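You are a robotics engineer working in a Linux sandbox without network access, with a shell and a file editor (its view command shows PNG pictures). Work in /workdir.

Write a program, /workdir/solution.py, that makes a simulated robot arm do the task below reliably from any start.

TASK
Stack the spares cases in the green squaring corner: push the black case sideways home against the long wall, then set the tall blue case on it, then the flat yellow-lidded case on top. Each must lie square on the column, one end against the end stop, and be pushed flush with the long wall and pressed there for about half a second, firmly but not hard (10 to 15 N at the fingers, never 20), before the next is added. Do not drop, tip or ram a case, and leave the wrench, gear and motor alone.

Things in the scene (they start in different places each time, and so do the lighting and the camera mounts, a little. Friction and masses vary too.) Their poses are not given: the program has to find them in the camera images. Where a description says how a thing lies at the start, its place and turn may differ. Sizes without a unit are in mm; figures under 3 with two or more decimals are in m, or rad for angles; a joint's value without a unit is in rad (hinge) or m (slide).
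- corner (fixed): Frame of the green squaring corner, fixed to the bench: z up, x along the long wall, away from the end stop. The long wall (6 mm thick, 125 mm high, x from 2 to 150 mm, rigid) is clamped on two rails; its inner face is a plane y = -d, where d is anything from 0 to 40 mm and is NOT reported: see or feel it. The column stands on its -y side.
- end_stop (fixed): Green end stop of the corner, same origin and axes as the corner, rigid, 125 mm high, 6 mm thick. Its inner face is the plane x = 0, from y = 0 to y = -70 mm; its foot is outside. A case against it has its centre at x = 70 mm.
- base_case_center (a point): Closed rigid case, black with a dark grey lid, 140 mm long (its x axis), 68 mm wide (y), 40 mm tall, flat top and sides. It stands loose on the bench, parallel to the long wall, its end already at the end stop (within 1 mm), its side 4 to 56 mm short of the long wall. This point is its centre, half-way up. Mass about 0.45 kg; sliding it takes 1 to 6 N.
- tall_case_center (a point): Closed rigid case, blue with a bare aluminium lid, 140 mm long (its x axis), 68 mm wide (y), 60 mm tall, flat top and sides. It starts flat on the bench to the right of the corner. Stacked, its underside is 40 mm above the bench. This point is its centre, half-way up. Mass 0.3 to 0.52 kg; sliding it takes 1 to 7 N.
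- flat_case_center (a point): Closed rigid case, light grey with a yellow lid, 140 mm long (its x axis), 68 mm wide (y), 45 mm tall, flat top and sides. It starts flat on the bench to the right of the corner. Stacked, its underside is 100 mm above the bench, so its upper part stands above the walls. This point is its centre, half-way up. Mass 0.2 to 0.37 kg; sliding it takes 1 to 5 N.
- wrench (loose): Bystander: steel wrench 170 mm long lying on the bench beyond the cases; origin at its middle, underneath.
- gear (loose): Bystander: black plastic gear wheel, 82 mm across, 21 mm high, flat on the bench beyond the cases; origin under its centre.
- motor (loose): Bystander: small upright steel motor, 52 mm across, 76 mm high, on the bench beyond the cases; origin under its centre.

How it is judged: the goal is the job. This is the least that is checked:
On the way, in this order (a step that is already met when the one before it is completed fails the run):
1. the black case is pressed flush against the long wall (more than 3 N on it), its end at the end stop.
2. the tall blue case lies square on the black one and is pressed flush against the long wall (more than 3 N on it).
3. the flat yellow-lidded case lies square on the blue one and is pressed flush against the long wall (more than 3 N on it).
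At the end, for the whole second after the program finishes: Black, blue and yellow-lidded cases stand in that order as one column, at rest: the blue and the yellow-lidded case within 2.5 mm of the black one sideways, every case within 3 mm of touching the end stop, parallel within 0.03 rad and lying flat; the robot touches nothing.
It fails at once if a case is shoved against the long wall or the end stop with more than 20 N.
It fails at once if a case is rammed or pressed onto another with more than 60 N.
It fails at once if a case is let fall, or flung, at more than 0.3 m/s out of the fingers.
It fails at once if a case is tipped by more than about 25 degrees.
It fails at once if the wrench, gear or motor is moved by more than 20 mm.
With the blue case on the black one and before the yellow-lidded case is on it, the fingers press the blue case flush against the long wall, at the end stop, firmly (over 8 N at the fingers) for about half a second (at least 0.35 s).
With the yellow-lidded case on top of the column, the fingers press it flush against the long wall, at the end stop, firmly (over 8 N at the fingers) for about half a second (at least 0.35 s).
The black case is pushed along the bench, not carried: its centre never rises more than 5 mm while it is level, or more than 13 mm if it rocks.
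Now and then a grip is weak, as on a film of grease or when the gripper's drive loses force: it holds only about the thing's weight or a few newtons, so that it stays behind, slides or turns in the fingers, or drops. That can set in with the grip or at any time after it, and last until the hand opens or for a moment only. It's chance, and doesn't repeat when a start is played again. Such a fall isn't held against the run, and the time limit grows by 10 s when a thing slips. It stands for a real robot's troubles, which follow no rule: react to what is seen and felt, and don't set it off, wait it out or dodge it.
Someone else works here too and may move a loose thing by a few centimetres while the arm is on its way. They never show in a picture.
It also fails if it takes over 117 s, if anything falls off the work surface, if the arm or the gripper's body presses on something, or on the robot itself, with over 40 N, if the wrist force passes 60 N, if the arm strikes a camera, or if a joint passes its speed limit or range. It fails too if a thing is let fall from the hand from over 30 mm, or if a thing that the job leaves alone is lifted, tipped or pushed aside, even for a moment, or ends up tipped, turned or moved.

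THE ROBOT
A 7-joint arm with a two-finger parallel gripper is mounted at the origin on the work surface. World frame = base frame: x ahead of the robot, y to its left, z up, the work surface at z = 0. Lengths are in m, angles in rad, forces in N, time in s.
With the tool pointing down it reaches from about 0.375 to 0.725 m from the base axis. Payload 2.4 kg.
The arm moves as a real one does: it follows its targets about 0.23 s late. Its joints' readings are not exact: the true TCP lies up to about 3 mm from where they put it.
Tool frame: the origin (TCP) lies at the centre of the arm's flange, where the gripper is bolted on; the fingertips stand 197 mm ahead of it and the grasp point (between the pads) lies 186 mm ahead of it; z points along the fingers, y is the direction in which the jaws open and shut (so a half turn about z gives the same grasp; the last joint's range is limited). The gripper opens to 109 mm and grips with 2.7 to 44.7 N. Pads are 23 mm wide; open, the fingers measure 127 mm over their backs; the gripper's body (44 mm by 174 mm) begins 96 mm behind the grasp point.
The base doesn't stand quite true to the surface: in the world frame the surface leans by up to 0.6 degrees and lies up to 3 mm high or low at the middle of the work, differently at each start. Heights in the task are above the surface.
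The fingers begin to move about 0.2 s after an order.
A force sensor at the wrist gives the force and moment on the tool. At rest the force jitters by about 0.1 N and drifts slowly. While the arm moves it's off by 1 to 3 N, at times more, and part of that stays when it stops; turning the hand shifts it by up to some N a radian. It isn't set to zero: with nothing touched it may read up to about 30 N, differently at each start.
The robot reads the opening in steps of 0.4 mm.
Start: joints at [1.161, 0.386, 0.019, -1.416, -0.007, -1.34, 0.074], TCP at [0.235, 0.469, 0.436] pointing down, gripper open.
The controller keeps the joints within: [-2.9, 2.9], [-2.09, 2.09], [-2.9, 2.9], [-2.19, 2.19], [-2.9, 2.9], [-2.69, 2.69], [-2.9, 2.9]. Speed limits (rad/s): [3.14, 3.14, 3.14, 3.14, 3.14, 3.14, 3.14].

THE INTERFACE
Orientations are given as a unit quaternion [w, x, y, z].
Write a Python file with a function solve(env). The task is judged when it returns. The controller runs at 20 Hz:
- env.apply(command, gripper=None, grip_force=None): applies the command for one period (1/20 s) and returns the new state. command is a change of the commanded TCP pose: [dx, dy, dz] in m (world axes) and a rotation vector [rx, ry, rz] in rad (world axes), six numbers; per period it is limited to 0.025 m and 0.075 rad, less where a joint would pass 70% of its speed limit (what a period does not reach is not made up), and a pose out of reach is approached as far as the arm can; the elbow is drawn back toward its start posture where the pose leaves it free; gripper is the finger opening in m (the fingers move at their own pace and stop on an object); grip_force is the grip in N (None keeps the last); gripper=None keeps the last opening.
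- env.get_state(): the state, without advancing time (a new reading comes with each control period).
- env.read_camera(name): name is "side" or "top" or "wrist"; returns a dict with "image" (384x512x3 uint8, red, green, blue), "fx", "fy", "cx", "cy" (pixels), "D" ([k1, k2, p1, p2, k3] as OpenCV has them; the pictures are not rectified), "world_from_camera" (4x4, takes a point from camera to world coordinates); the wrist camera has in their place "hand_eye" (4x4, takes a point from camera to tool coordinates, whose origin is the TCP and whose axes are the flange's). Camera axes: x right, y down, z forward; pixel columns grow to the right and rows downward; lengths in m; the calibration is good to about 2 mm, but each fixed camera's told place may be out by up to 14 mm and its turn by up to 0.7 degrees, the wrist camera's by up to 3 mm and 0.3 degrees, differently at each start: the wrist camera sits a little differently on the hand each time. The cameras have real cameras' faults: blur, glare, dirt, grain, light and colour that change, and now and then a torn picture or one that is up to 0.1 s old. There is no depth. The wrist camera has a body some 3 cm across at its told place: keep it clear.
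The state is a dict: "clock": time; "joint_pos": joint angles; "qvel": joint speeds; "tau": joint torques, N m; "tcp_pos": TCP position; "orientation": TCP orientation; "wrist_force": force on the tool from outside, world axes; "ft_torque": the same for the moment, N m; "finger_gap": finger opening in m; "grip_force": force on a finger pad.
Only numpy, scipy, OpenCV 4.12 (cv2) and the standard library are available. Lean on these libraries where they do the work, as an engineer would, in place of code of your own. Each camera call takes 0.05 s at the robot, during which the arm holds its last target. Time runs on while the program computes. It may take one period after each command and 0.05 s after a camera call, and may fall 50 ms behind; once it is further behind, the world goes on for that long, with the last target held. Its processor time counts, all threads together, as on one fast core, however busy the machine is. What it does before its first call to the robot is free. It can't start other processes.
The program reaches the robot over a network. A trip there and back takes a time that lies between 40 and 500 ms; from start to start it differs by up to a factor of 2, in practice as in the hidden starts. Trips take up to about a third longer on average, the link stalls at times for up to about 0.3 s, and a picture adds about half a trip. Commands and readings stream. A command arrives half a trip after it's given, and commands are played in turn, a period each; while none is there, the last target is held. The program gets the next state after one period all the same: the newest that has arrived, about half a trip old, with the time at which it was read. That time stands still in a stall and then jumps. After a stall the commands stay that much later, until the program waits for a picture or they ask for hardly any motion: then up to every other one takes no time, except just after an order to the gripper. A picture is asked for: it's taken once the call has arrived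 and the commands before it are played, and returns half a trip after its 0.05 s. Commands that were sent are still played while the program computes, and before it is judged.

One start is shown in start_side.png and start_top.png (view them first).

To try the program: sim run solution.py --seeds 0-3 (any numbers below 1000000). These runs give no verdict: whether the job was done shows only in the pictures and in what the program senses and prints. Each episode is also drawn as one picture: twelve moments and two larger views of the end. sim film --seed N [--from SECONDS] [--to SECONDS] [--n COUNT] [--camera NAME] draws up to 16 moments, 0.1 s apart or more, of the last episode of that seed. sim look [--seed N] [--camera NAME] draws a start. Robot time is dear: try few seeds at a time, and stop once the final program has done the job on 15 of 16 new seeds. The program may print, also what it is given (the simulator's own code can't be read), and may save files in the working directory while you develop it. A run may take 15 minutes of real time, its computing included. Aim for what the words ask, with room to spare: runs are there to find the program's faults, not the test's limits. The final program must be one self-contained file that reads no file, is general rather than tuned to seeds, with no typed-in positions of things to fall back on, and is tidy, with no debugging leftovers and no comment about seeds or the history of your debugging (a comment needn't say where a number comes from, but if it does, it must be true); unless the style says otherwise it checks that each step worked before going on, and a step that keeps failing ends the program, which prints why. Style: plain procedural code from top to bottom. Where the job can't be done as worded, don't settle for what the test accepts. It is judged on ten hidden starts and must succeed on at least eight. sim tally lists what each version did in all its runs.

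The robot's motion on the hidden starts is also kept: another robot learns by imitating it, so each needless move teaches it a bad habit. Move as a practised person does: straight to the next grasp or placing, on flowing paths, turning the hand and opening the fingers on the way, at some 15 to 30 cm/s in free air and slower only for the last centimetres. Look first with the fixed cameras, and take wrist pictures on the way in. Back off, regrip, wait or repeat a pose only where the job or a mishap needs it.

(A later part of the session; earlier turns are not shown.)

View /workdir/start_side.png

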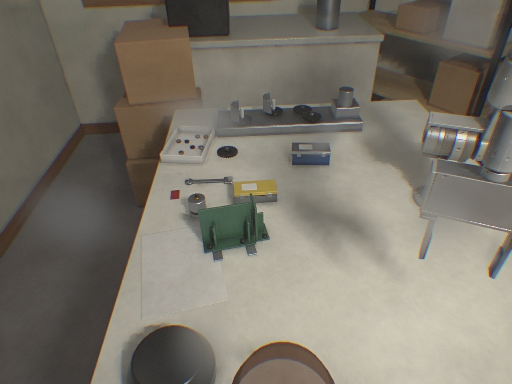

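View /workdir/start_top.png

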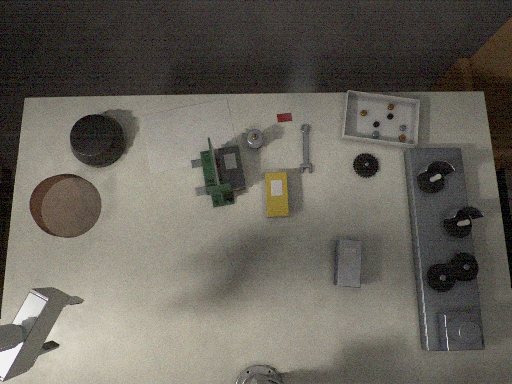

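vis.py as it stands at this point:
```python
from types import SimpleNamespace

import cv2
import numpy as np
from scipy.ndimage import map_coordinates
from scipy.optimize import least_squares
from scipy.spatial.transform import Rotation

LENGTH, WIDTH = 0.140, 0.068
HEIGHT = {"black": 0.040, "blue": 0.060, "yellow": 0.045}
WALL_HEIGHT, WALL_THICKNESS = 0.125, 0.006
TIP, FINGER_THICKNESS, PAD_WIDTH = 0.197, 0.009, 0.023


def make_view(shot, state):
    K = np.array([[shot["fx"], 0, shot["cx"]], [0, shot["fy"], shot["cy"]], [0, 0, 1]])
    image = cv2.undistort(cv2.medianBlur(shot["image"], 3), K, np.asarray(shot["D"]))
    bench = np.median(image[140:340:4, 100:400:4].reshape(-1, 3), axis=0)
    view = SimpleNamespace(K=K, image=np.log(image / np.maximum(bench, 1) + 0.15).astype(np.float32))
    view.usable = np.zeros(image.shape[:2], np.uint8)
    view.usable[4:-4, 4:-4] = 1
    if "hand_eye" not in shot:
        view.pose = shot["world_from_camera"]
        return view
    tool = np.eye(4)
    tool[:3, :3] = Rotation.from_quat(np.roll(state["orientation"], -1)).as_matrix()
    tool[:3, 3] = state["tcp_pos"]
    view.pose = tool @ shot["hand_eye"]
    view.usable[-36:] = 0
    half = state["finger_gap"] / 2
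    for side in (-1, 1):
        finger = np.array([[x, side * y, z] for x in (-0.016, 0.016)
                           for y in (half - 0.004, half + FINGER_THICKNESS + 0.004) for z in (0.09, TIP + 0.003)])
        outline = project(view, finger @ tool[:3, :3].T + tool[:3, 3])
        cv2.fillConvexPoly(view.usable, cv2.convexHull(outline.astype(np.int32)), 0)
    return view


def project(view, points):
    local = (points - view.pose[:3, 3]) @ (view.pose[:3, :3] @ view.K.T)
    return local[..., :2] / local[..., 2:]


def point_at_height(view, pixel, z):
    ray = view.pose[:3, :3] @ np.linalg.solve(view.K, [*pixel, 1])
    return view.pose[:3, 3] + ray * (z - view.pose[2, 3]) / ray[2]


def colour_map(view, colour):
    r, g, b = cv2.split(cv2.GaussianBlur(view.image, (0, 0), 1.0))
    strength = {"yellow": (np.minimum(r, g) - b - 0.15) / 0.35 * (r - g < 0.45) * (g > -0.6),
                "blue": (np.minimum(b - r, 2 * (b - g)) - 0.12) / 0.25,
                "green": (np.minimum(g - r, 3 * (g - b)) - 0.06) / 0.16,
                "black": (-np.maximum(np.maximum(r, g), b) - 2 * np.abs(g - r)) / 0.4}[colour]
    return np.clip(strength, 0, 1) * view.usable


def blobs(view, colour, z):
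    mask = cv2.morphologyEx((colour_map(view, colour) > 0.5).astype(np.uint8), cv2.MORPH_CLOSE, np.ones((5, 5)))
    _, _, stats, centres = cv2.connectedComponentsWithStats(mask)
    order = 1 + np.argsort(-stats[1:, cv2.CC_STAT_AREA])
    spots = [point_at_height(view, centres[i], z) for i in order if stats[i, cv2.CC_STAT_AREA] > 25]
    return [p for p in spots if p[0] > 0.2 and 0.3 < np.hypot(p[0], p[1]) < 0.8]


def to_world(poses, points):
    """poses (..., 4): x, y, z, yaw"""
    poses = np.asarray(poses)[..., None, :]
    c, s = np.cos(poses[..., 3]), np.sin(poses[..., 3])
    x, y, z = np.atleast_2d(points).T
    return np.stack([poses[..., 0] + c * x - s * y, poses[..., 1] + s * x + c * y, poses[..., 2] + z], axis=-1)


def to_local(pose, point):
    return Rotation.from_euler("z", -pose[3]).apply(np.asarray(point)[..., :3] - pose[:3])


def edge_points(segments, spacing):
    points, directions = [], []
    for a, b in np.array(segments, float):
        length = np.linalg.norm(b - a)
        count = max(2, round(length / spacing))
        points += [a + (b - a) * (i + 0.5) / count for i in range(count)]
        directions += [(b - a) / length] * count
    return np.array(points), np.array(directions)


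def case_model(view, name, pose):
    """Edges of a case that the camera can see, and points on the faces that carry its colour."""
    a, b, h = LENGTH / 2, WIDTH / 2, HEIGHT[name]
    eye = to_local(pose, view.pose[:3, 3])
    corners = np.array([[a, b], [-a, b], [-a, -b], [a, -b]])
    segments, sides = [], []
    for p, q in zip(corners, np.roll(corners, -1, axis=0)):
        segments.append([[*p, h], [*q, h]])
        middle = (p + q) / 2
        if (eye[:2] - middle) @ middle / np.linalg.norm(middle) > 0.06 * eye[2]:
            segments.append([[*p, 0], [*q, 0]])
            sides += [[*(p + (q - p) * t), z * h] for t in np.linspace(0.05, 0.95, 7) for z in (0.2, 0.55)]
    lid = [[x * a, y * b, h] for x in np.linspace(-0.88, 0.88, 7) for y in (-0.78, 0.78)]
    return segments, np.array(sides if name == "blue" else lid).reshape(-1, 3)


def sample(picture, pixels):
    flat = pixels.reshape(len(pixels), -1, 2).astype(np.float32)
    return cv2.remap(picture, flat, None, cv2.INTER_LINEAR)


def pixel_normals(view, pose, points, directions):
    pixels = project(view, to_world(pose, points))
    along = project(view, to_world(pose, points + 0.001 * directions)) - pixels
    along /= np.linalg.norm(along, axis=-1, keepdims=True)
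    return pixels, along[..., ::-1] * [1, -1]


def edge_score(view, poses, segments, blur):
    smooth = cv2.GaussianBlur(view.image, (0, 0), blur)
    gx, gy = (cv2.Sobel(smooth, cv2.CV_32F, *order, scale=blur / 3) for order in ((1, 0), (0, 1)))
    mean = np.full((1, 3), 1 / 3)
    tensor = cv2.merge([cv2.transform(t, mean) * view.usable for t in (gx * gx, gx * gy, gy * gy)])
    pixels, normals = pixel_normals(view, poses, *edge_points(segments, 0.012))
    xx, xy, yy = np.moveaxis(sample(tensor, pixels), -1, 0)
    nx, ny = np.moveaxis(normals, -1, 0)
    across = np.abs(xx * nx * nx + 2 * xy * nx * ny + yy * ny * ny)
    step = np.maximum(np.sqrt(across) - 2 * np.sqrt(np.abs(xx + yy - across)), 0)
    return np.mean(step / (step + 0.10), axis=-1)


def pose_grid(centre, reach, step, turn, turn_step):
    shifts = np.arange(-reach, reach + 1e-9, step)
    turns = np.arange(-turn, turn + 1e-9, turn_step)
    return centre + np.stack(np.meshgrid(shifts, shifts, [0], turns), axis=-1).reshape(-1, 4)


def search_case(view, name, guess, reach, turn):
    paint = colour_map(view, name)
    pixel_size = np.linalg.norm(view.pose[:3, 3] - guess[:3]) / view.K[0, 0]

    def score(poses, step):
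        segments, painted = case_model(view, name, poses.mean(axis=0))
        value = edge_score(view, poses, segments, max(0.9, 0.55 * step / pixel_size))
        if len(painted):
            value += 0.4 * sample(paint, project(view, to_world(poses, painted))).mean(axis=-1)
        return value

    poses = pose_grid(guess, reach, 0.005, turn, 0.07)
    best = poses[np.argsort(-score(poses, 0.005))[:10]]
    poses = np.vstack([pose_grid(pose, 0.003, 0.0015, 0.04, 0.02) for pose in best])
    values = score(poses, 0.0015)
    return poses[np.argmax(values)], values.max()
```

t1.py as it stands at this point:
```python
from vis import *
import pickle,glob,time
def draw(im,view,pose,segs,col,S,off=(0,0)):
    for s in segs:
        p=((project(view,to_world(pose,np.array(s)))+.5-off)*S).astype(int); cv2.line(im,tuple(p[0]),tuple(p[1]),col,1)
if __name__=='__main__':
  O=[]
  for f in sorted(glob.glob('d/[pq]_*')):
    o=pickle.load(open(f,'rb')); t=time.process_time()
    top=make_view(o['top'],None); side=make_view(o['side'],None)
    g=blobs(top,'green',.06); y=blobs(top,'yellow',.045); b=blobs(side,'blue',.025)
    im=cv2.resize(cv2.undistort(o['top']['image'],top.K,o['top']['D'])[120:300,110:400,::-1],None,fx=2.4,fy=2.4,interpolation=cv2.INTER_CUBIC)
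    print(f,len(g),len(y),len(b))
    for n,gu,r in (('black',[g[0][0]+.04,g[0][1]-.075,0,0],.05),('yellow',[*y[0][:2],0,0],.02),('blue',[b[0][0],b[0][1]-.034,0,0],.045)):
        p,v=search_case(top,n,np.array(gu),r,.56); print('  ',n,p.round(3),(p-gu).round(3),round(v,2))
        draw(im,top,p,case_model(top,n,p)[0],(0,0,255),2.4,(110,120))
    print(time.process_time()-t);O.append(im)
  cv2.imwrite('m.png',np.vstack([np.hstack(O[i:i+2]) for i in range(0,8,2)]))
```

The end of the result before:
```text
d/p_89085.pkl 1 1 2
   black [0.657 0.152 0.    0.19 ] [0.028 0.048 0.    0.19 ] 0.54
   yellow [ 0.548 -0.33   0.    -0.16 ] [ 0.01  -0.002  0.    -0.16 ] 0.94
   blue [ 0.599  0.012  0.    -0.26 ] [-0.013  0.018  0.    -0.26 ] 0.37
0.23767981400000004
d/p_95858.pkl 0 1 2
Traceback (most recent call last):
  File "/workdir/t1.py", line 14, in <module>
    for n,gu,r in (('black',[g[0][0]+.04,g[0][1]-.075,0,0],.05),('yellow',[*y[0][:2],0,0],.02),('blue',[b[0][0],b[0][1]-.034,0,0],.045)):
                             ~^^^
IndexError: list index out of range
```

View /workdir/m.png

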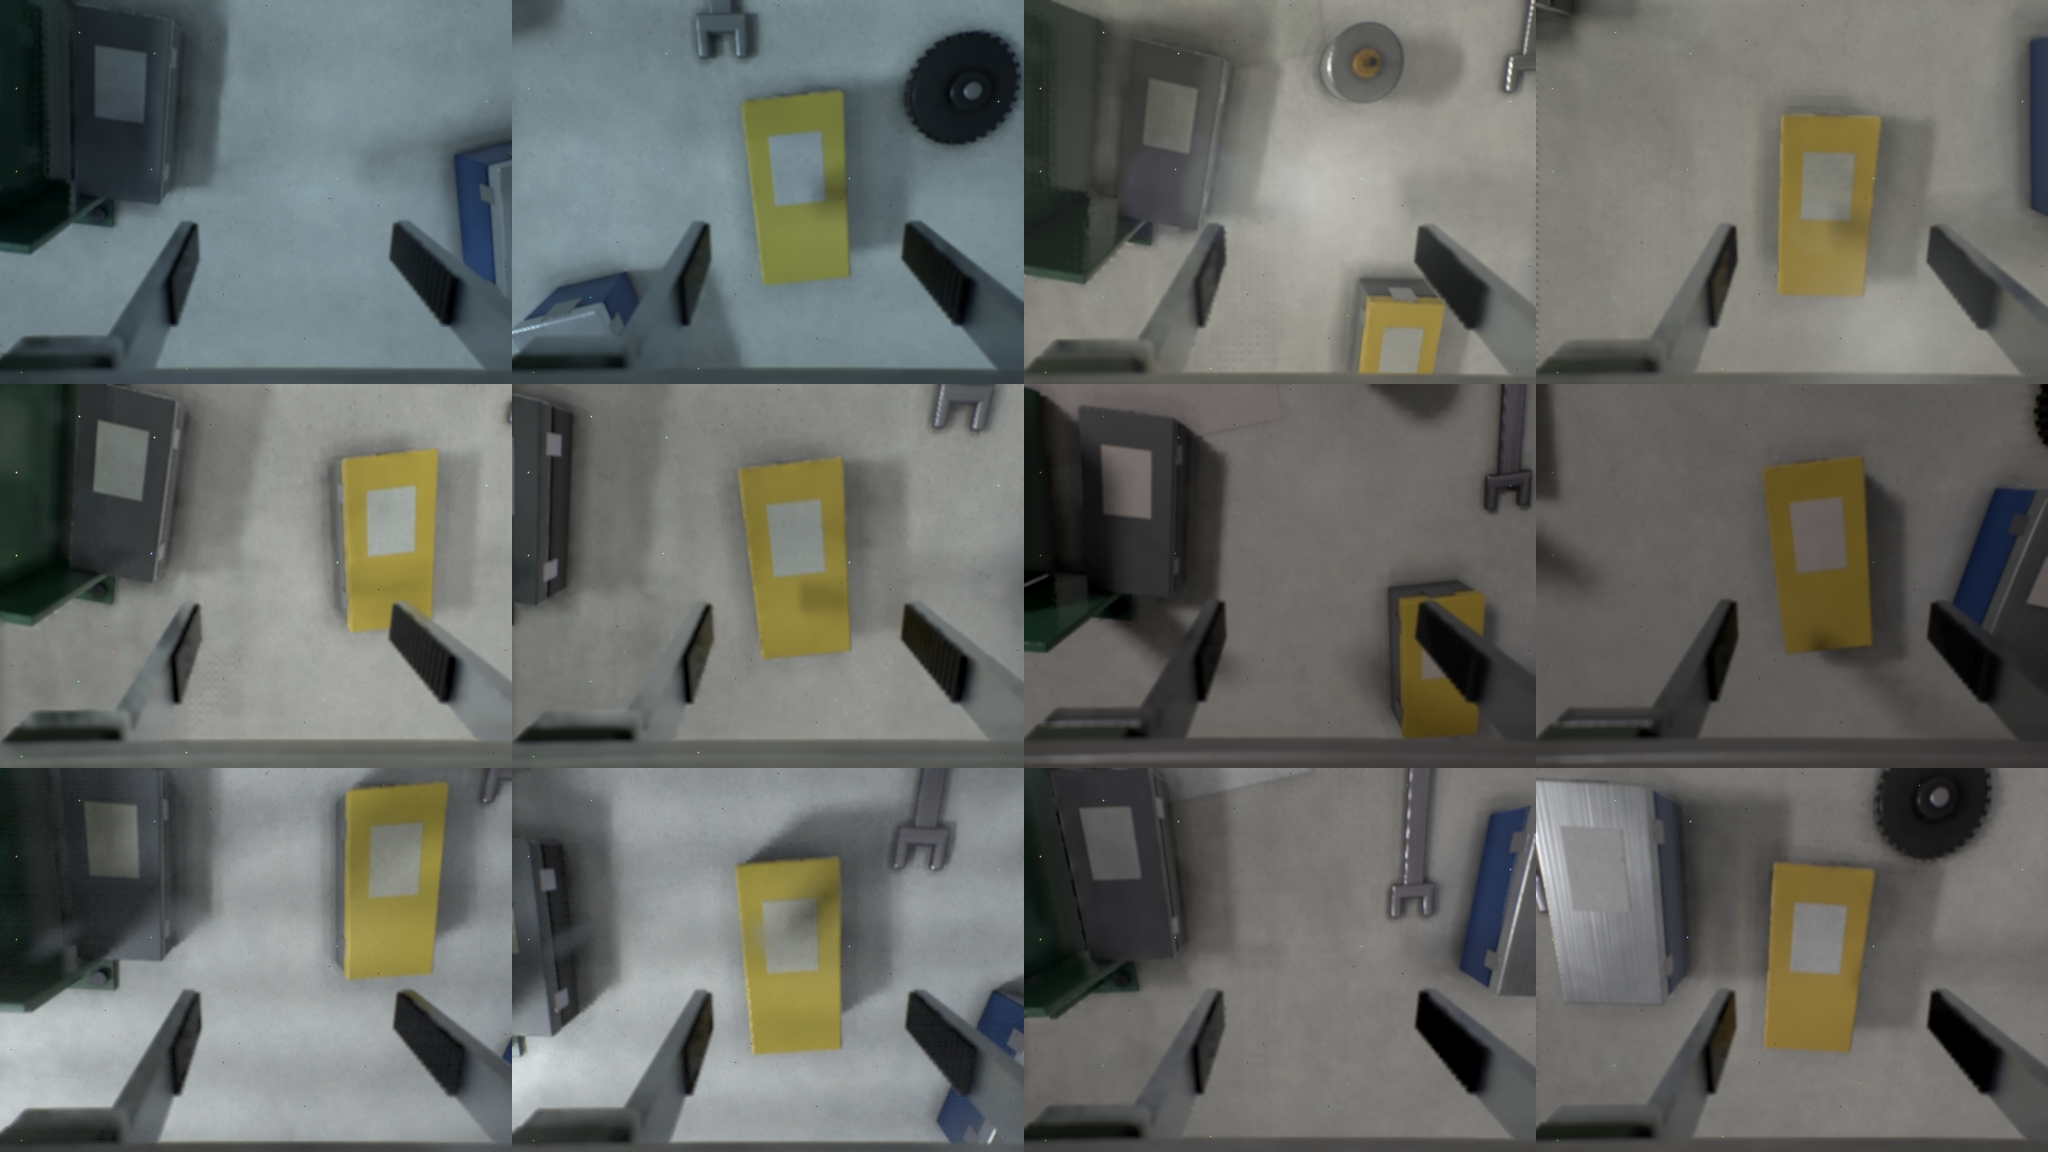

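```bash
cd /workdir; cat > t0.py <<'E'
from vis import *
import pickle,glob
O=[]
for f in sorted(glob.glob('d/[pq]_*')):
    o=pickle.load(open(f,'rb'))
    top=make_view(o['top'],None); side=make_view(o['side'],None)
    cm=lambda v:(np.dstack([colour_map(v,c) for c in('blue','green','yellow')])*255).astype(np.uint8)
    O.append(np.hstack([a[110:290,110:400] for a in (o['top']['image'][...,::-1],cm(top),o['side']['image'][...,::-1],cm(side))]))
cv2.imwrite('m.png',np.vstack(O))
E
python3 t0.py
```

View /workdir/m.png

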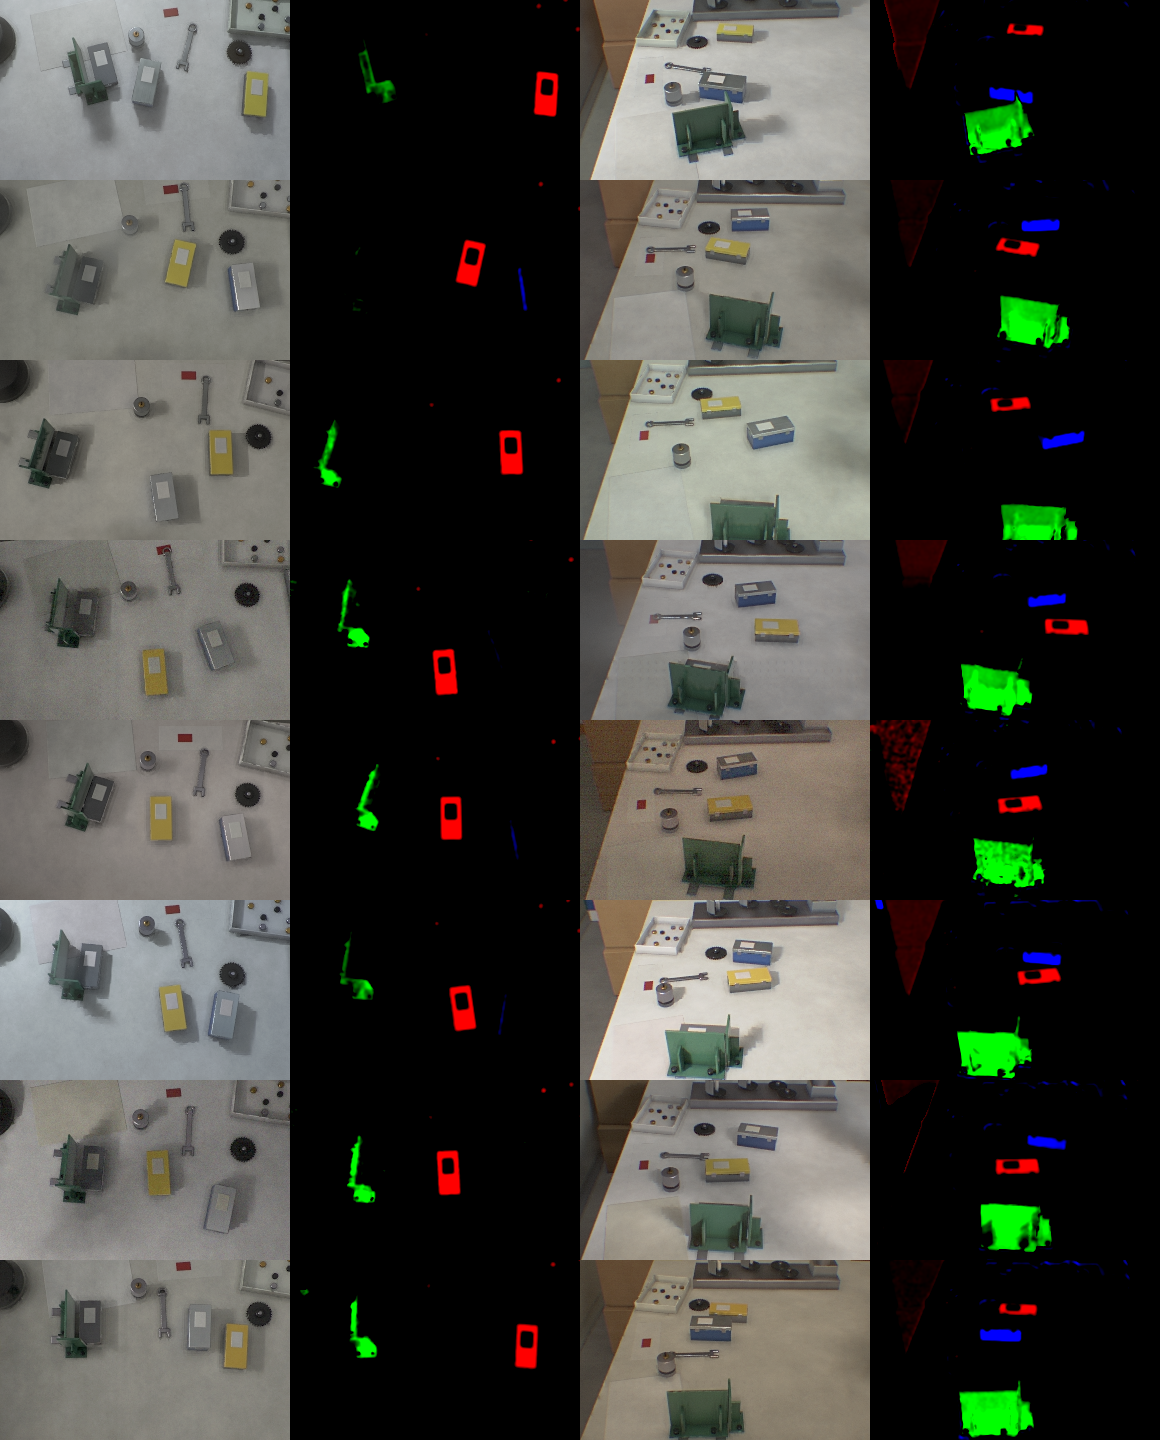

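```bash
cd /workdir; python3 - <<'E'
s=open('vis.py').read()
s=s.replace('''    bench = np.median(''','''    image = np.maximum(image - 0.7 * np.percentile(image[8:-8:4, 8:-8:4], 0.5), 0)
    bench = np.median(''')
s+='''

def match_edges(view, pose, segments, reach):
    """Find the picture's edge near each point of the model's edges, to a fraction of a pixel."""
    points, directions = edge_points(segments, 0.004)
    pixels, normals = pixel_normals(view, pose, points, directions)
    offsets = np.arange(-reach - 1, reach + 1.01, 0.25)
    lines = pixels[:, None] + offsets[:, None] * normals[:, None]
    tangents = normals[:, None, ::-1] * [1, -1]
    smooth = cv2.GaussianBlur(np.exp(view.image), (0, 0), 0.8)
    profiles = np.mean([sample(smooth, lines + k * tangents) for k in (-2, 0, 2)], axis=0)
    steps = np.linalg.norm(profiles[:, 8:] - profiles[:, :-8], axis=-1)
    peak = np.argmax(steps, axis=1)
    visible = sample(view.usable, lines).all(axis=1)
    found = visible & (steps.max(axis=1) > 0.025) & (peak > 0) & (peak < steps.shape[1] - 1)
    targets = pixels + offsets[4 + peak, None] * normals
    return points[found], targets[found], normals[found], max(visible.sum(), 1)


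def fit_edges(view, pose, segments, slack):
    start = pose
    for reach in (4, 2.5, 2):
        points, targets, normals, visible = match_edges(view, pose, segments, reach)

        def misfit(p):
            across = np.sum((project(view, to_world(p, points)) - targets) * normals, axis=1)
            return np.r_[across, (p - start) / slack]

        fit = least_squares(misfit, pose, loss="soft_l1", f_scale=0.5, x_scale=slack, max_nfev=12)
        pose = fit.x
    return pose, np.sum(np.abs(fit.fun[:len(points)]) < 1.0) / visible
'''
open('vis.py','w').write(s)
s=open('t1.py').read()
s=s.replace("g=blobs(top,'green',.06)","g=blobs(side,'green',.05)").replace("g[0][0]+.04,g[0][1]-.075","g[0][0]+.015,g[0][1]-.075").replace("],.05),('y","],.06),('y")
open('t1.py','w').write(s)
E
python3 t1.py; cat > t2.py <<'E'
from t1 import *
O=[]
for f in sorted(glob.glob('d/q_*')):
    o=pickle.load(open(f,'rb')); top=make_view(o['top'],None); side=make_view(o['side'],None)
    g=blobs(side,'green',.05)[0];y=blobs(top,'yellow',.045)[0]; col=[]
    for (c,s),n,gu in zip(o['w'],('black','yellow'),([g[0]+.015,g[1]-.075,0,0],[*y[:2],0,0])):
        p0,_=search_case(top,n,np.array(gu),.06,.56)
        v=make_view(c,s);p,sc=search_case(v,n,p0,.04,.14);q,fr=fit_edges(v,p,case_model(v,n,p)[0],np.array([.01,.01,.004,.1]))
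        print(f,n,(q-p0).round(4),(q-p).round(4),round(sc,2),round(fr,2))
        X,Y=np.meshgrid(np.arange(.085,-.085,-.0005),np.arange(.05,-.05,-.0005),indexing='ij')
        px=project(v,to_world(q,np.c_[X.ravel(),Y.ravel(),X.ravel()*0+HEIGHT[n]])).reshape(*X.shape,2)
        im=np.clip((np.exp(sample(v.image,px))-.15)*170,0,255).astype(np.uint8)[...,::-1].copy()
        im[30:311:6,[32,168]]=(0,0,255);im[[30,310],32:168:6]=(0,0,255);col.append(im)
    O.append(np.vstack(col))
cv2.imwrite('m2.png',np.hstack(O))
E
python3 t2.py
```

View /workdir/m.png

View /workdir/m2.png

```text
d/p_89085.pkl 1 1 2
   black [0.657 0.152 0.    0.19 ] [-0.007  0.028  0.     0.19 ] 0.6
   yellow [ 0.548 -0.33   0.    -0.16 ] [ 0.01  -0.002  0.    -0.16 ] 0.98
   blue [ 0.599  0.012  0.    -0.28 ] [-0.013  0.016  0.    -0.28 ] 0.39
0.37415820200000005
d/p_95858.pkl 1 1 3
   black [ 0.565  0.19   0.    -0.18 ] [-0.005  0.023  0.    -0.18 ] 0.61
   yellow [ 0.604 -0.119  0.    -0.26 ] [ 0.005 -0.002  0.    -0.26 ] 1.0
   blue [ 0.522 -0.311  0.     0.07 ] [ 0.01  -0.018  0.     0.07 ] 0.89
0.34272549399999996
d/q_31293.pkl 1 1 3
   black [ 0.539  0.285  0.    -0.11 ] [-0.015  0.02   0.    -0.11 ] 0.83
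   yellow [ 0.598 -0.219  0.     0.1  ] [0.008 0.002 0.    0.1  ] 0.97
   blue [ 0.439 -0.056  0.     0.21 ] [ 0.002 -0.005  0.     0.21 ] 0.34
0.3006690160000003
d/q_47886.pkl 1 1 4
   black [ 0.634  0.231  0.    -0.33 ] [-0.055  0.031  0.    -0.33 ] 0.67
   yellow [ 0.457 -0.018  0.    -0.05 ] [ 0.009  0.     0.    -0.05 ] 0.99
   blue [ 0.518 -0.216  0.     0.21 ] [ 0.    -0.022  0.     0.21 ] 0.39
0.31930270000000016
d/q_58172.pkl 1 1 2
   black [ 0.605  0.17   0.    -0.21 ] [-0.021  0.017  0.    -0.21 ] 0.89
   yellow [ 0.557 -0.038  0.     0.09 ] [0.01  0.002 0.    0.09 ] 0.95
   blue [ 0.512 -0.274  0.     0.21 ] [-0.01  -0.002  0.     0.21 ] 0.63
0.33008924100000003
d/q_69426.pkl 1 1 2
   black [ 0.616  0.218  0.    -0.09 ] [-0.054  0.036  0.    -0.09 ] 0.81
   yellow [ 0.514 -0.086  0.     0.09 ] [0.008 0.002 0.    0.09 ] 0.99
   blue [ 0.492 -0.247  0.    -0.21 ] [-0.007 -0.007  0.    -0.21 ] 0.53
0.3383043240000001
d/q_6944.pkl 1 1 1
   black [ 0.59   0.155  0.    -0.07 ] [-0.011  0.003  0.    -0.07 ] 0.72
   yellow [ 0.578 -0.051  0.     0.05 ] [0.009 0.002 0.    0.05 ] 0.99
   blue [ 0.468 -0.244  0.    -0.21 ] [-0.002 -0.005  0.    -0.21 ] 0.48
0.3207327480000002
d/q_94810.pkl 1 1 2
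   black [0.651 0.197 0.    0.05 ] [-0.001  0.007  0.     0.05 ] 0.81
   yellow [ 0.581 -0.277  0.    -0.07 ] [ 0.008 -0.003  0.    -0.07 ] 0.93
   blue [ 0.641 -0.156  0.    -0.03 ] [ 0.002 -0.     0.    -0.03 ] 0.33
0.3431247980000003
d/q_31293.pkl black [-0.0033 -0.0053  0.0064 -0.025 ] [-0.0003 -0.0023  0.0064  0.005 ] 0.72 0.68
d/q_31293.pkl yellow [-0.0012 -0.0029 -0.0018  0.0049] [-0.0012  0.0001 -0.0018  0.0049] 0.98 0.85
d/q_47886.pkl black [0.0278 0.0188 0.0004 0.1331] [-0.0002 -0.0012  0.0004 -0.0069] 0.65 0.19
d/q_47886.pkl yellow [-0.0146 -0.0031 -0.0031  0.0193] [-0.0016 -0.0001 -0.0031 -0.0007] 0.96 0.92
d/q_58172.pkl black [ 0.0055 -0.0001 -0.0022  0.0007] [ 0.0005 -0.0001 -0.0022  0.0007] 0.91 0.81
d/q_58172.pkl yellow [ 0.0092 -0.0032  0.0004  0.0165] [ 0.0007  0.0003  0.0004 -0.0035] 1.0 0.96
d/q_69426.pkl black [ 0.0199 -0.0419 -0.0046 -0.0231] [-0.0001  0.0011 -0.0046 -0.0031] 0.69 0.47
d/q_69426.pkl yellow [ 0.0041 -0.0047 -0.0051  0.0176] [-0.0009  0.0003 -0.0051 -0.0024] 0.97 1.0
d/q_6944.pkl black [-0.0004 -0.005  -0.0078  0.0118] [-0.0034  0.003  -0.0078  0.0118] 0.58 0.56
d/q_6944.pkl yellow [0.0012 0.0002 0.002  0.0202] [0.0012 0.0002 0.002  0.0002] 1.01 0.71
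d/q_94810.pkl black [0.0022 0.0006 0.0085 0.0001] [ 0.0022 -0.0044  0.0085  0.0001] 0.76 0.82
d/q_94810.pkl yellow [-0.0019  0.0093 -0.0032  0.0066] [-0.0004 -0.0007 -0.0032  0.0066] 0.93 0.94
```

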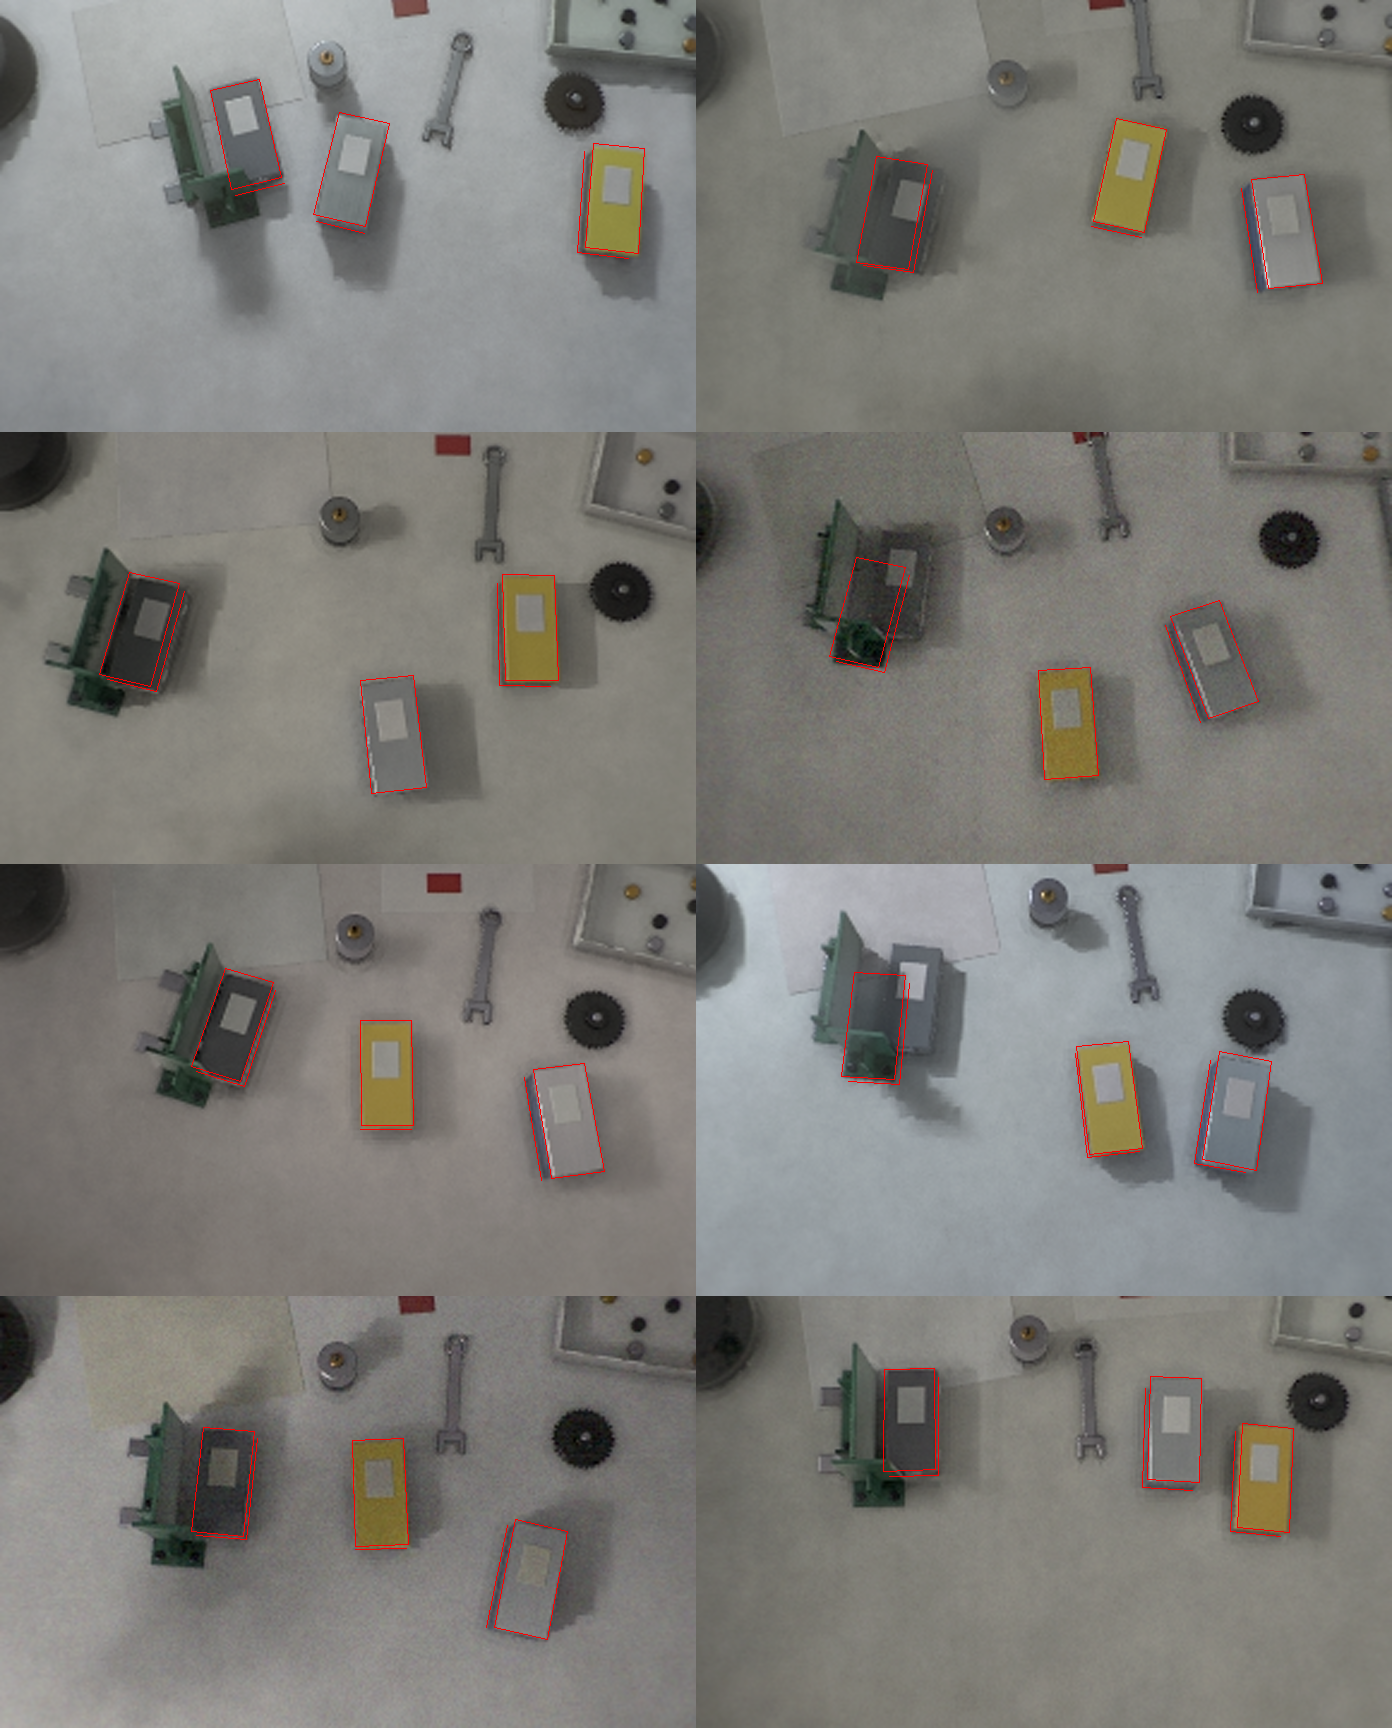

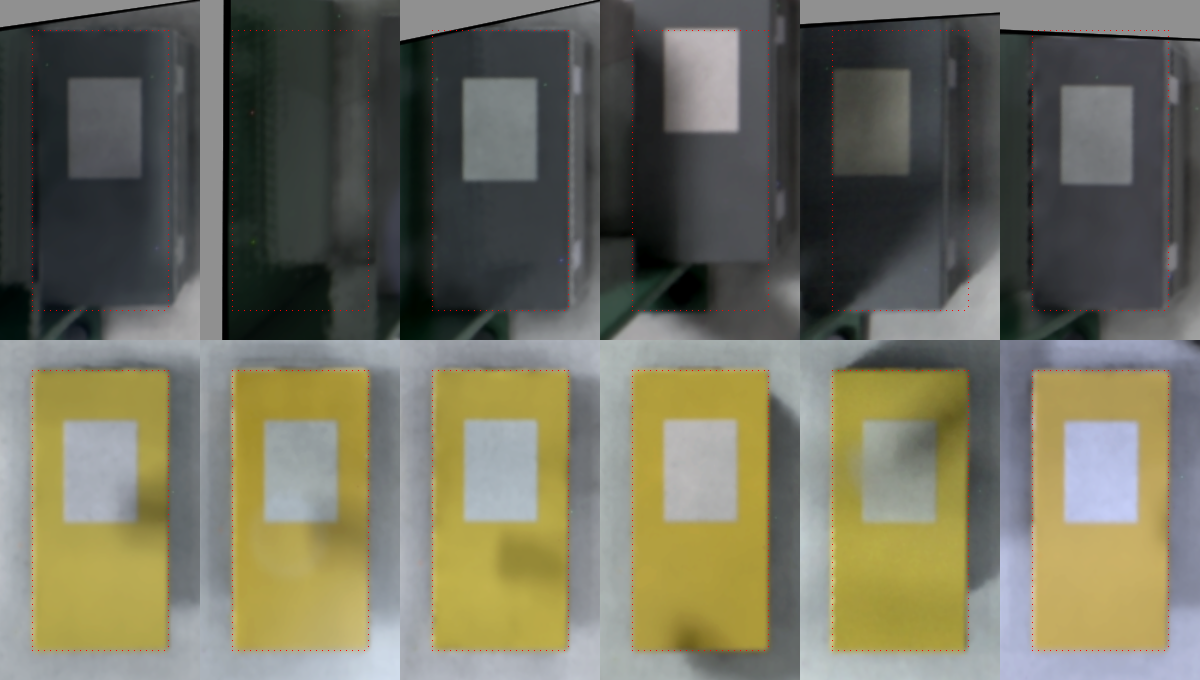

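```bash
cd /workdir; python3 - <<'E'
s=open('vis.py').read()
s=s.replace("WALL_HEIGHT, WALL","LABEL = np.array([[0.045, 0.0184], [-0.0056, 0.0184], [-0.0056, -0.0184], [0.045, -0.0184]])\nWALL_HEIGHT, WALL")
s=s.replace("    segments, sides = [], []\n","    segments = 2 * [[[*p, h], [*q, h]] for p, q in zip(LABEL, np.roll(LABEL, -1, axis=0))]\n    sides = []\n")
s=s.replace("value += 0.4 *","value += 0.2 *")
open('vis.py','w').write(s)
E
sed -i 's/\]+.015,g\[0\]\[1\]-.075/]+.005,g[0][1]-.065/; s/g\[0\]+.015,g\[1\]-.075/g[0]+.005,g[1]-.065/' t1.py t2.py; python3 t1.py | grep -v yellow; python3 t2.py
cat > exp.py <<'E'

import pickle
def solve(env):
    s=env.get_state(); out={'s':s,'w':[],'log':[]}
    for n in ['top','side']: out[n]=env.read_camera(n)
    top=make_view(out['top'],None); side=make_view(out['side'],None)
    g=blobs(side,'green',.05)[0]
    B,_=search_case(top,'black',np.array([g[0],g[1]-.065,0,0]),.05,.56)
    p=s['tcp_pos'].copy(); R=Rotation.from_quat(s['orientation'],scalar_first=True)
    def go(q,yaw,T,hold=0,**kw):
        nonlocal p,R
        R1=Rotation.from_euler('xz',[np.pi,yaw]); rv=(R1*R.inv()).as_rotvec(); d=np.array(q)+[0,0,TIP]-p
        t=np.linspace(0,1,int(T*20)+1); u=np.diff(10*t**3-15*t**4+6*t**5)
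        for k in list(u)+[0]*hold:
            env.apply(np.r_[d*k,rv*k],**kw); kw={}; p=p+d*k
        R=R1
    def pic():
        c=env.read_camera('wrist'); out['w'].append((c,env.get_state())); return make_view(*out['w'][-1])
    go(to_world(B,[-.035,-.035,.155])[0],B[3],2.2,12)
    v=pic();B,sc=search_case(v,'black',B,.04,.14);B,fr=fit_edges(v,B,case_model(v,'black',B)[0],np.array([.01,.01,.004,.1]));print(B,sc,fr)
    B[2]=0
    go(to_world(B,[0,-.034-.029-.008,.06])[0],B[3],1,gripper=.04,grip_force=6)
    go(to_world(B,[0,-.034-.029-.008,.015])[0],B[3],.8,16)
    n=np.array([-np.sin(B[3]),np.cos(B[3]),0]);f0=env.get_state()['wrist_force'];p0=p.copy();t0=env.get_state()['tcp_pos']
    def step(v,**kw):
        nonlocal p
        st=env.apply(np.r_[n*v/20,0,0,0],**kw);p=p+n*v/20
        f=to_local(np.r_[0,0,0,B[3]],st['wrist_force']-f0)
        out['log'].append([st['clock'],(p-p0)@n*1e3,(st['tcp_pos']-t0)@n*1e3,*f,st['finger_gap']*1e3,st['grip_force']]);return -f[1],st['finger_gap']
    for i in range(600):
        f,gp=step(.003)
        if f>11 or gp<.03: break
    for i in range(30): step(0)
    step(0,grip_force=12)
    for i in range(40): step(0)
    step(0,grip_force=40)
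    for i in range(20): step(0)
    for i in range(50): step(-.003)
    pic()
    go(to_world(B,[0,-.08,.155])[0],B[3],1.2,12);pic()
    pickle.dump(out,open('/workdir/d/e.pkl','wb'))
E
cat vis.py exp.py > probe.py; sim run probe.py --seeds 4; python3 -c "
import pickle,numpy as np,cv2
np.set_printoptions(precision=2,suppress=True,linewidth=200,threshold=99999)
o=pickle.load(open('d/e.pkl','rb'));print(np.array(o['log'])[::4])
cv2.imwrite('m.png',np.hstack([c['image'][...,::-1] for c,s in o['w']]))"
```

View /workdir/m.png

```text
d/p_89085.pkl 1 1 2
   black [0.664 0.154 0.    0.21 ] [0.01 0.02 0.   0.21] 0.58
   blue [ 0.598  0.013  0.    -0.25 ] [-0.014  0.018  0.    -0.25 ] 0.43
0.4895391090000001
d/p_95858.pkl 1 1 3
   black [ 0.562  0.172  0.    -0.25 ] [ 0.001 -0.005  0.    -0.25 ] 0.56
   blue [ 0.522 -0.31   0.     0.07 ] [ 0.01  -0.017  0.     0.07 ] 0.63
0.43495169899999997
d/q_31293.pkl 1 1 3
   black [ 0.534  0.273  0.    -0.11 ] [-0.01  -0.002  0.    -0.11 ] 0.66
   blue [ 0.437 -0.058  0.     0.25 ] [ 0.    -0.007  0.     0.25 ] 0.41
0.4048865789999998
d/q_47886.pkl 1 1 4
   black [ 0.671  0.185  0.    -0.23 ] [-0.009 -0.025  0.    -0.23 ] 0.53
   blue [ 0.516 -0.217  0.     0.21 ] [-0.001 -0.023  0.     0.21 ] 0.42
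0.426856323
d/q_58172.pkl 1 1 2
   black [ 0.601  0.169  0.    -0.24 ] [-0.015  0.006  0.    -0.24 ] 0.74
   blue [ 0.513 -0.274  0.     0.21 ] [-0.009 -0.002  0.     0.21 ] 0.45
0.42107142300000033
d/q_69426.pkl 1 1 2
   black [ 0.656  0.173  0.    -0.16 ] [-0.003 -0.019  0.    -0.16 ] 0.5
   blue [ 0.49  -0.246  0.    -0.21 ] [-0.008 -0.007  0.    -0.21 ] 0.45
0.3649256209999998
d/q_6944.pkl 1 1 1
   black [ 0.59   0.155  0.    -0.07 ] [-0.002 -0.007  0.    -0.07 ] 0.62
   blue [ 0.467 -0.244  0.    -0.23 ] [-0.003 -0.005  0.    -0.23 ] 0.36
0.35394099400000023
d/q_94810.pkl 1 1 2
   black [0.651 0.195 0.    0.04 ] [ 0.009 -0.005  0.     0.04 ] 0.69
   blue [ 0.641 -0.157  0.    -0.04 ] [ 0.001 -0.002  0.    -0.04 ] 0.38
0.3556725530000002
d/q_31293.pkl black [ 0.0026  0.0057  0.0021 -0.0157] [ 0.0006 -0.0008  0.0021  0.0043] 0.7 0.7
d/q_31293.pkl yellow [-0.0002 -0.0014 -0.0015 -0.0144] [-0.0002  0.0001 -0.0015  0.0056] 0.82 0.92
d/q_47886.pkl black [-0.0157 -0.0057 -0.0021  0.023 ] [-0.0007  0.0008 -0.0021  0.003 ] 0.62 0.67
d/q_47886.pkl yellow [-0.0141 -0.0032 -0.0031  0.009 ] [-0.0011 -0.0002 -0.0031 -0.011 ] 0.81 0.96
d/q_58172.pkl black [ 0.0097  0.0001 -0.0016  0.0312] [ 0.0012  0.0001 -0.0016 -0.0088] 0.8 0.87
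d/q_58172.pkl yellow [ 0.0114 -0.0037  0.0005  0.0157] [-0.0001 -0.0002  0.0005 -0.0043] 0.84 0.96
d/q_69426.pkl black [ 0.0046 -0.0005 -0.0033  0.0388] [-0.0004  0.001  -0.0033 -0.0012] 0.7 0.78
d/q_69426.pkl yellow [ 0.0053 -0.0032 -0.0048  0.0078] [-0.0012 -0.0002 -0.0048 -0.0122] 0.84 1.0
d/q_6944.pkl black [0.0048 0.0044 0.0035 0.0094] [-0.0002 -0.0006  0.0035 -0.0206] 0.55 0.57
d/q_6944.pkl yellow [ 0.0028  0.0009  0.0031 -0.0059] [ 0.0008  0.0009  0.0031 -0.0059] 0.77 0.8
d/q_94810.pkl black [0.0003 0.0079 0.0001 0.0096] [ 0.0003 -0.0001  0.0001  0.0096] 0.69 0.73
d/q_94810.pkl yellow [-0.0022  0.0061 -0.0032  0.0243] [-0.0007 -0.0004 -0.0032 -0.0057] 0.8 0.95
seed 4: ran (27.38 s, 0.09 s of it while the program computed)
  peaks (forces smoothed over 0.04 s; joint_speed as a share of its limit): {'wrist_N': 15.93, 'joint_speed': 0.19}
  printed:
    [ 0.61108695  0.16867294 -0.00197418 -0.21118092] 0.8581871092359403 0.7947368421052632
seed 4 drawn, picture: /workdir/pics/film_9_4.png
1 run
[[  6.66   0.15   0.    -0.04  -0.13  -0.18  39.96   0.  ]
 [  6.87   0.75  -0.01   0.31  -0.04  -0.27  39.96   0.  ]
 [  7.08   1.35   0.08   0.17  -0.13  -0.22  39.96   0.  ]
 [  7.27   1.95   0.53   0.16   0.18  -0.19  39.96   0.  ]
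 [  7.41   2.55   0.95   0.28   0.2   -0.53  39.96   0.  ]
 [  7.67   3.15   1.72   0.13   0.22  -0.68  39.96   0.  ]
 [  7.85   3.75   2.28   0.36   0.21  -0.57  39.96   0.  ]
 [  8.05   4.35   2.87   0.42   0.29  -0.67  39.96   0.  ]
 [  8.28   4.95   3.52   0.28   0.49  -0.6   39.96   0.  ]
 [  8.45   5.55   4.03   0.05   0.39  -0.59  39.96   0.  ]
 [  8.65   6.15   4.61   0.32   0.12  -0.6   39.96   0.  ]
 [  8.88   6.75   5.25   0.24  -0.23  -0.6   39.96   0.  ]
 [  9.07   7.35   5.81   0.19  -0.26  -0.5   39.96   0.  ]
 [  9.26   7.95   6.32   0.17  -0.02  -0.11  39.96   0.  ]
 [  9.46   8.55   6.87  -0.04  -0.25  -0.21  39.96   0.  ]
 [  9.66   9.15   7.6    0.42  -0.15  -0.17  39.96   0.  ]
 [  9.82   9.75   7.84   0.54  -0.66  -0.64  39.96   0.21]
 [ 10.07  10.35   8.48   0.24  -0.84  -1.16  39.96   0.3 ]
 [ 10.26  10.95   9.26  -0.12  -0.62  -1.07  39.96   0.33]
 [ 10.41  11.55   9.81  -0.58  -0.73  -1.26  39.96   0.33]
 [ 10.66  12.15  10.59  -0.19  -0.74  -1.    39.96   0.33]
 [ 10.87  12.75  11.21  -0.5   -0.64  -0.88  39.96   0.34]
 [ 11.06  13.35  11.75  -0.25  -0.4   -0.91  39.96   0.34]
 [ 11.27  13.95  12.24   0.01  -0.58  -0.93  39.96   0.35]
 [ 11.47  14.55  12.74  -0.06  -0.42  -0.98  39.96   0.35]
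 [ 11.65  15.15  13.11  -0.16  -0.89  -0.37  39.96   0.42]
 [ 11.85  15.75  13.76   0.02  -1.05   0.85  39.96   0.53]
 [ 12.07  16.35  14.73   0.36  -0.7    0.49  39.96   0.5 ]
 [ 12.27  16.95  15.46   0.33  -0.73   0.43  39.96   0.52]
 [ 12.44  17.55  16.01   0.08  -0.88   0.63  39.96   0.52]
 [ 12.67  18.15  16.68   0.17  -0.77   0.82  39.96   0.54]
 [ 12.84  18.75  17.18   0.18  -1.06   0.81  39.96   0.54]
 [ 13.05  19.35  17.78  -0.07  -1.2    1.08  39.96   0.64]
 [ 13.26  19.95  18.15   0.15  -1.2    0.78  39.96   0.78]
 [ 13.46  20.55  18.51  -0.4   -1.64   1.27  39.96   0.95]
 [ 13.68  21.15  18.62  -1.08  -2.62   1.87  39.96   1.51]
 [ 13.85  21.75  18.64  -1.56  -3.05   2.    39.96   1.66]
 [ 14.04  22.35  18.82  -1.86  -4.56   2.77  39.96   2.59]
 [ 14.24  22.95  18.89  -2.12  -5.65   2.95  39.96   2.93]
 [ 14.47  23.55  19.04  -2.35  -6.13   3.43  39.96   3.21]
 [ 14.66  24.15  19.21  -2.51  -6.65   3.7   39.96   3.46]
 [ 14.86  24.75  19.36  -2.81  -7.17   3.93  39.96   3.73]
 [ 15.07  25.35  19.51  -2.9   -7.83   4.17  39.96   4.01]
 [ 15.26  25.95  19.66  -3.    -8.37   4.39  39.96   4.27]
 [ 15.47  26.55  19.83  -3.44  -8.74   4.88  39.96   4.54]
 [ 15.66  27.15  19.98  -3.44  -9.45   4.93  39.96   4.8 ]
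 [ 15.84  27.75  20.12  -3.98  -9.83   5.32  39.96   5.05]
 [ 15.98  28.35  20.23  -3.72 -10.24   5.46  39.96   5.24]
 [ 16.27  28.95  20.44  -4.14 -11.     5.55  39.96   5.65]
 [ 16.47  29.1   20.6   -4.29 -11.74   6.22  39.96   5.92]
 [ 16.68  29.1   20.86  -4.27 -12.06   6.19  39.58   6.04]
 [ 16.85  29.1   20.97  -4.22 -11.95   6.1   39.19   6.04]
 [ 17.04  29.1   20.99  -4.36 -11.75   6.18  39.19   6.04]
 [ 17.27  29.1   21.07  -4.29 -11.99   5.99  39.19   6.04]
 [ 17.46  29.1   21.11  -4.23 -11.93   6.28  39.19   6.04]
 [ 17.67  29.1   21.16  -3.92 -11.57   6.18  39.19   6.04]
 [ 17.86  29.1   21.2   -4.07 -11.81   6.36  38.8    6.04]
 [ 18.07  29.1   21.07  -4.24 -12.51   6.8   39.58   6.38]
 [ 18.27  29.1   20.99  -3.98 -13.19   6.66  39.96   6.68]
 [ 18.43  29.1   20.98  -4.02 -12.9    6.65  39.96   6.69]
 [ 18.61  29.1   20.99  -4.17 -13.     6.74  39.96   6.64]
 [ 18.82  29.1   20.99  -4.28 -12.82   6.87  39.96   6.62]
 [ 19.07  29.1   20.99  -4.25 -12.77   6.85  39.96   6.6 ]
 [ 19.24  29.1   20.99  -4.17 -12.82   6.61  39.96   6.58]
 [ 19.46  29.1   20.99  -4.5  -12.61   6.54  39.96   6.56]
 [ 19.67  29.1   21.    -4.24 -12.84   6.83  39.96   6.55]
 [ 19.82  29.1   20.99  -4.59 -12.81   6.85  39.96   6.54]
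 [ 20.04  29.1   21.01  -4.23 -12.81   6.76  39.96   6.6 ]
 [ 20.26  29.1   21.02  -4.33 -12.8    6.93  39.96   6.6 ]
 [ 20.43  29.1   21.02  -4.19 -12.86   6.8   39.96   6.61]
 [ 20.68  29.1   21.03  -4.43 -12.81   6.95  39.96   6.63]
 [ 20.86  29.1   21.04  -4.26 -12.66   6.91  39.96   6.64]
 [ 21.03  28.65  21.05  -4.5  -12.87   7.01  39.96   6.65]
 [ 21.26  28.05  21.04  -4.51 -12.81   6.88  39.96   6.66]
 [ 21.47  27.45  21.04  -4.36 -13.03   7.08  39.96   6.66]
 [ 21.67  26.85  21.05  -4.51 -12.94   7.    39.96   6.66]
 [ 21.81  26.25  21.03  -4.38 -12.72   7.05  39.96   6.56]
 [ 22.06  25.65  20.93  -4.48 -12.01   7.28  39.96   6.29]
 [ 22.25  25.05  20.81  -4.41 -11.3    7.21  39.96   6.06]
 [ 22.48  24.45  20.68  -4.55 -11.     8.14  39.96   5.84]
 [ 22.61  23.85  20.61  -4.65 -10.67   9.32  39.96   5.69]
 [ 22.87  23.25  20.44  -4.67  -9.9   10.18  39.96   5.32]
 [ 23.03  22.65  20.31  -4.14  -9.47   9.42  39.96   5.06]
 [ 23.27  22.05  20.11  -3.76  -9.08   9.22  39.96   4.71]]
```

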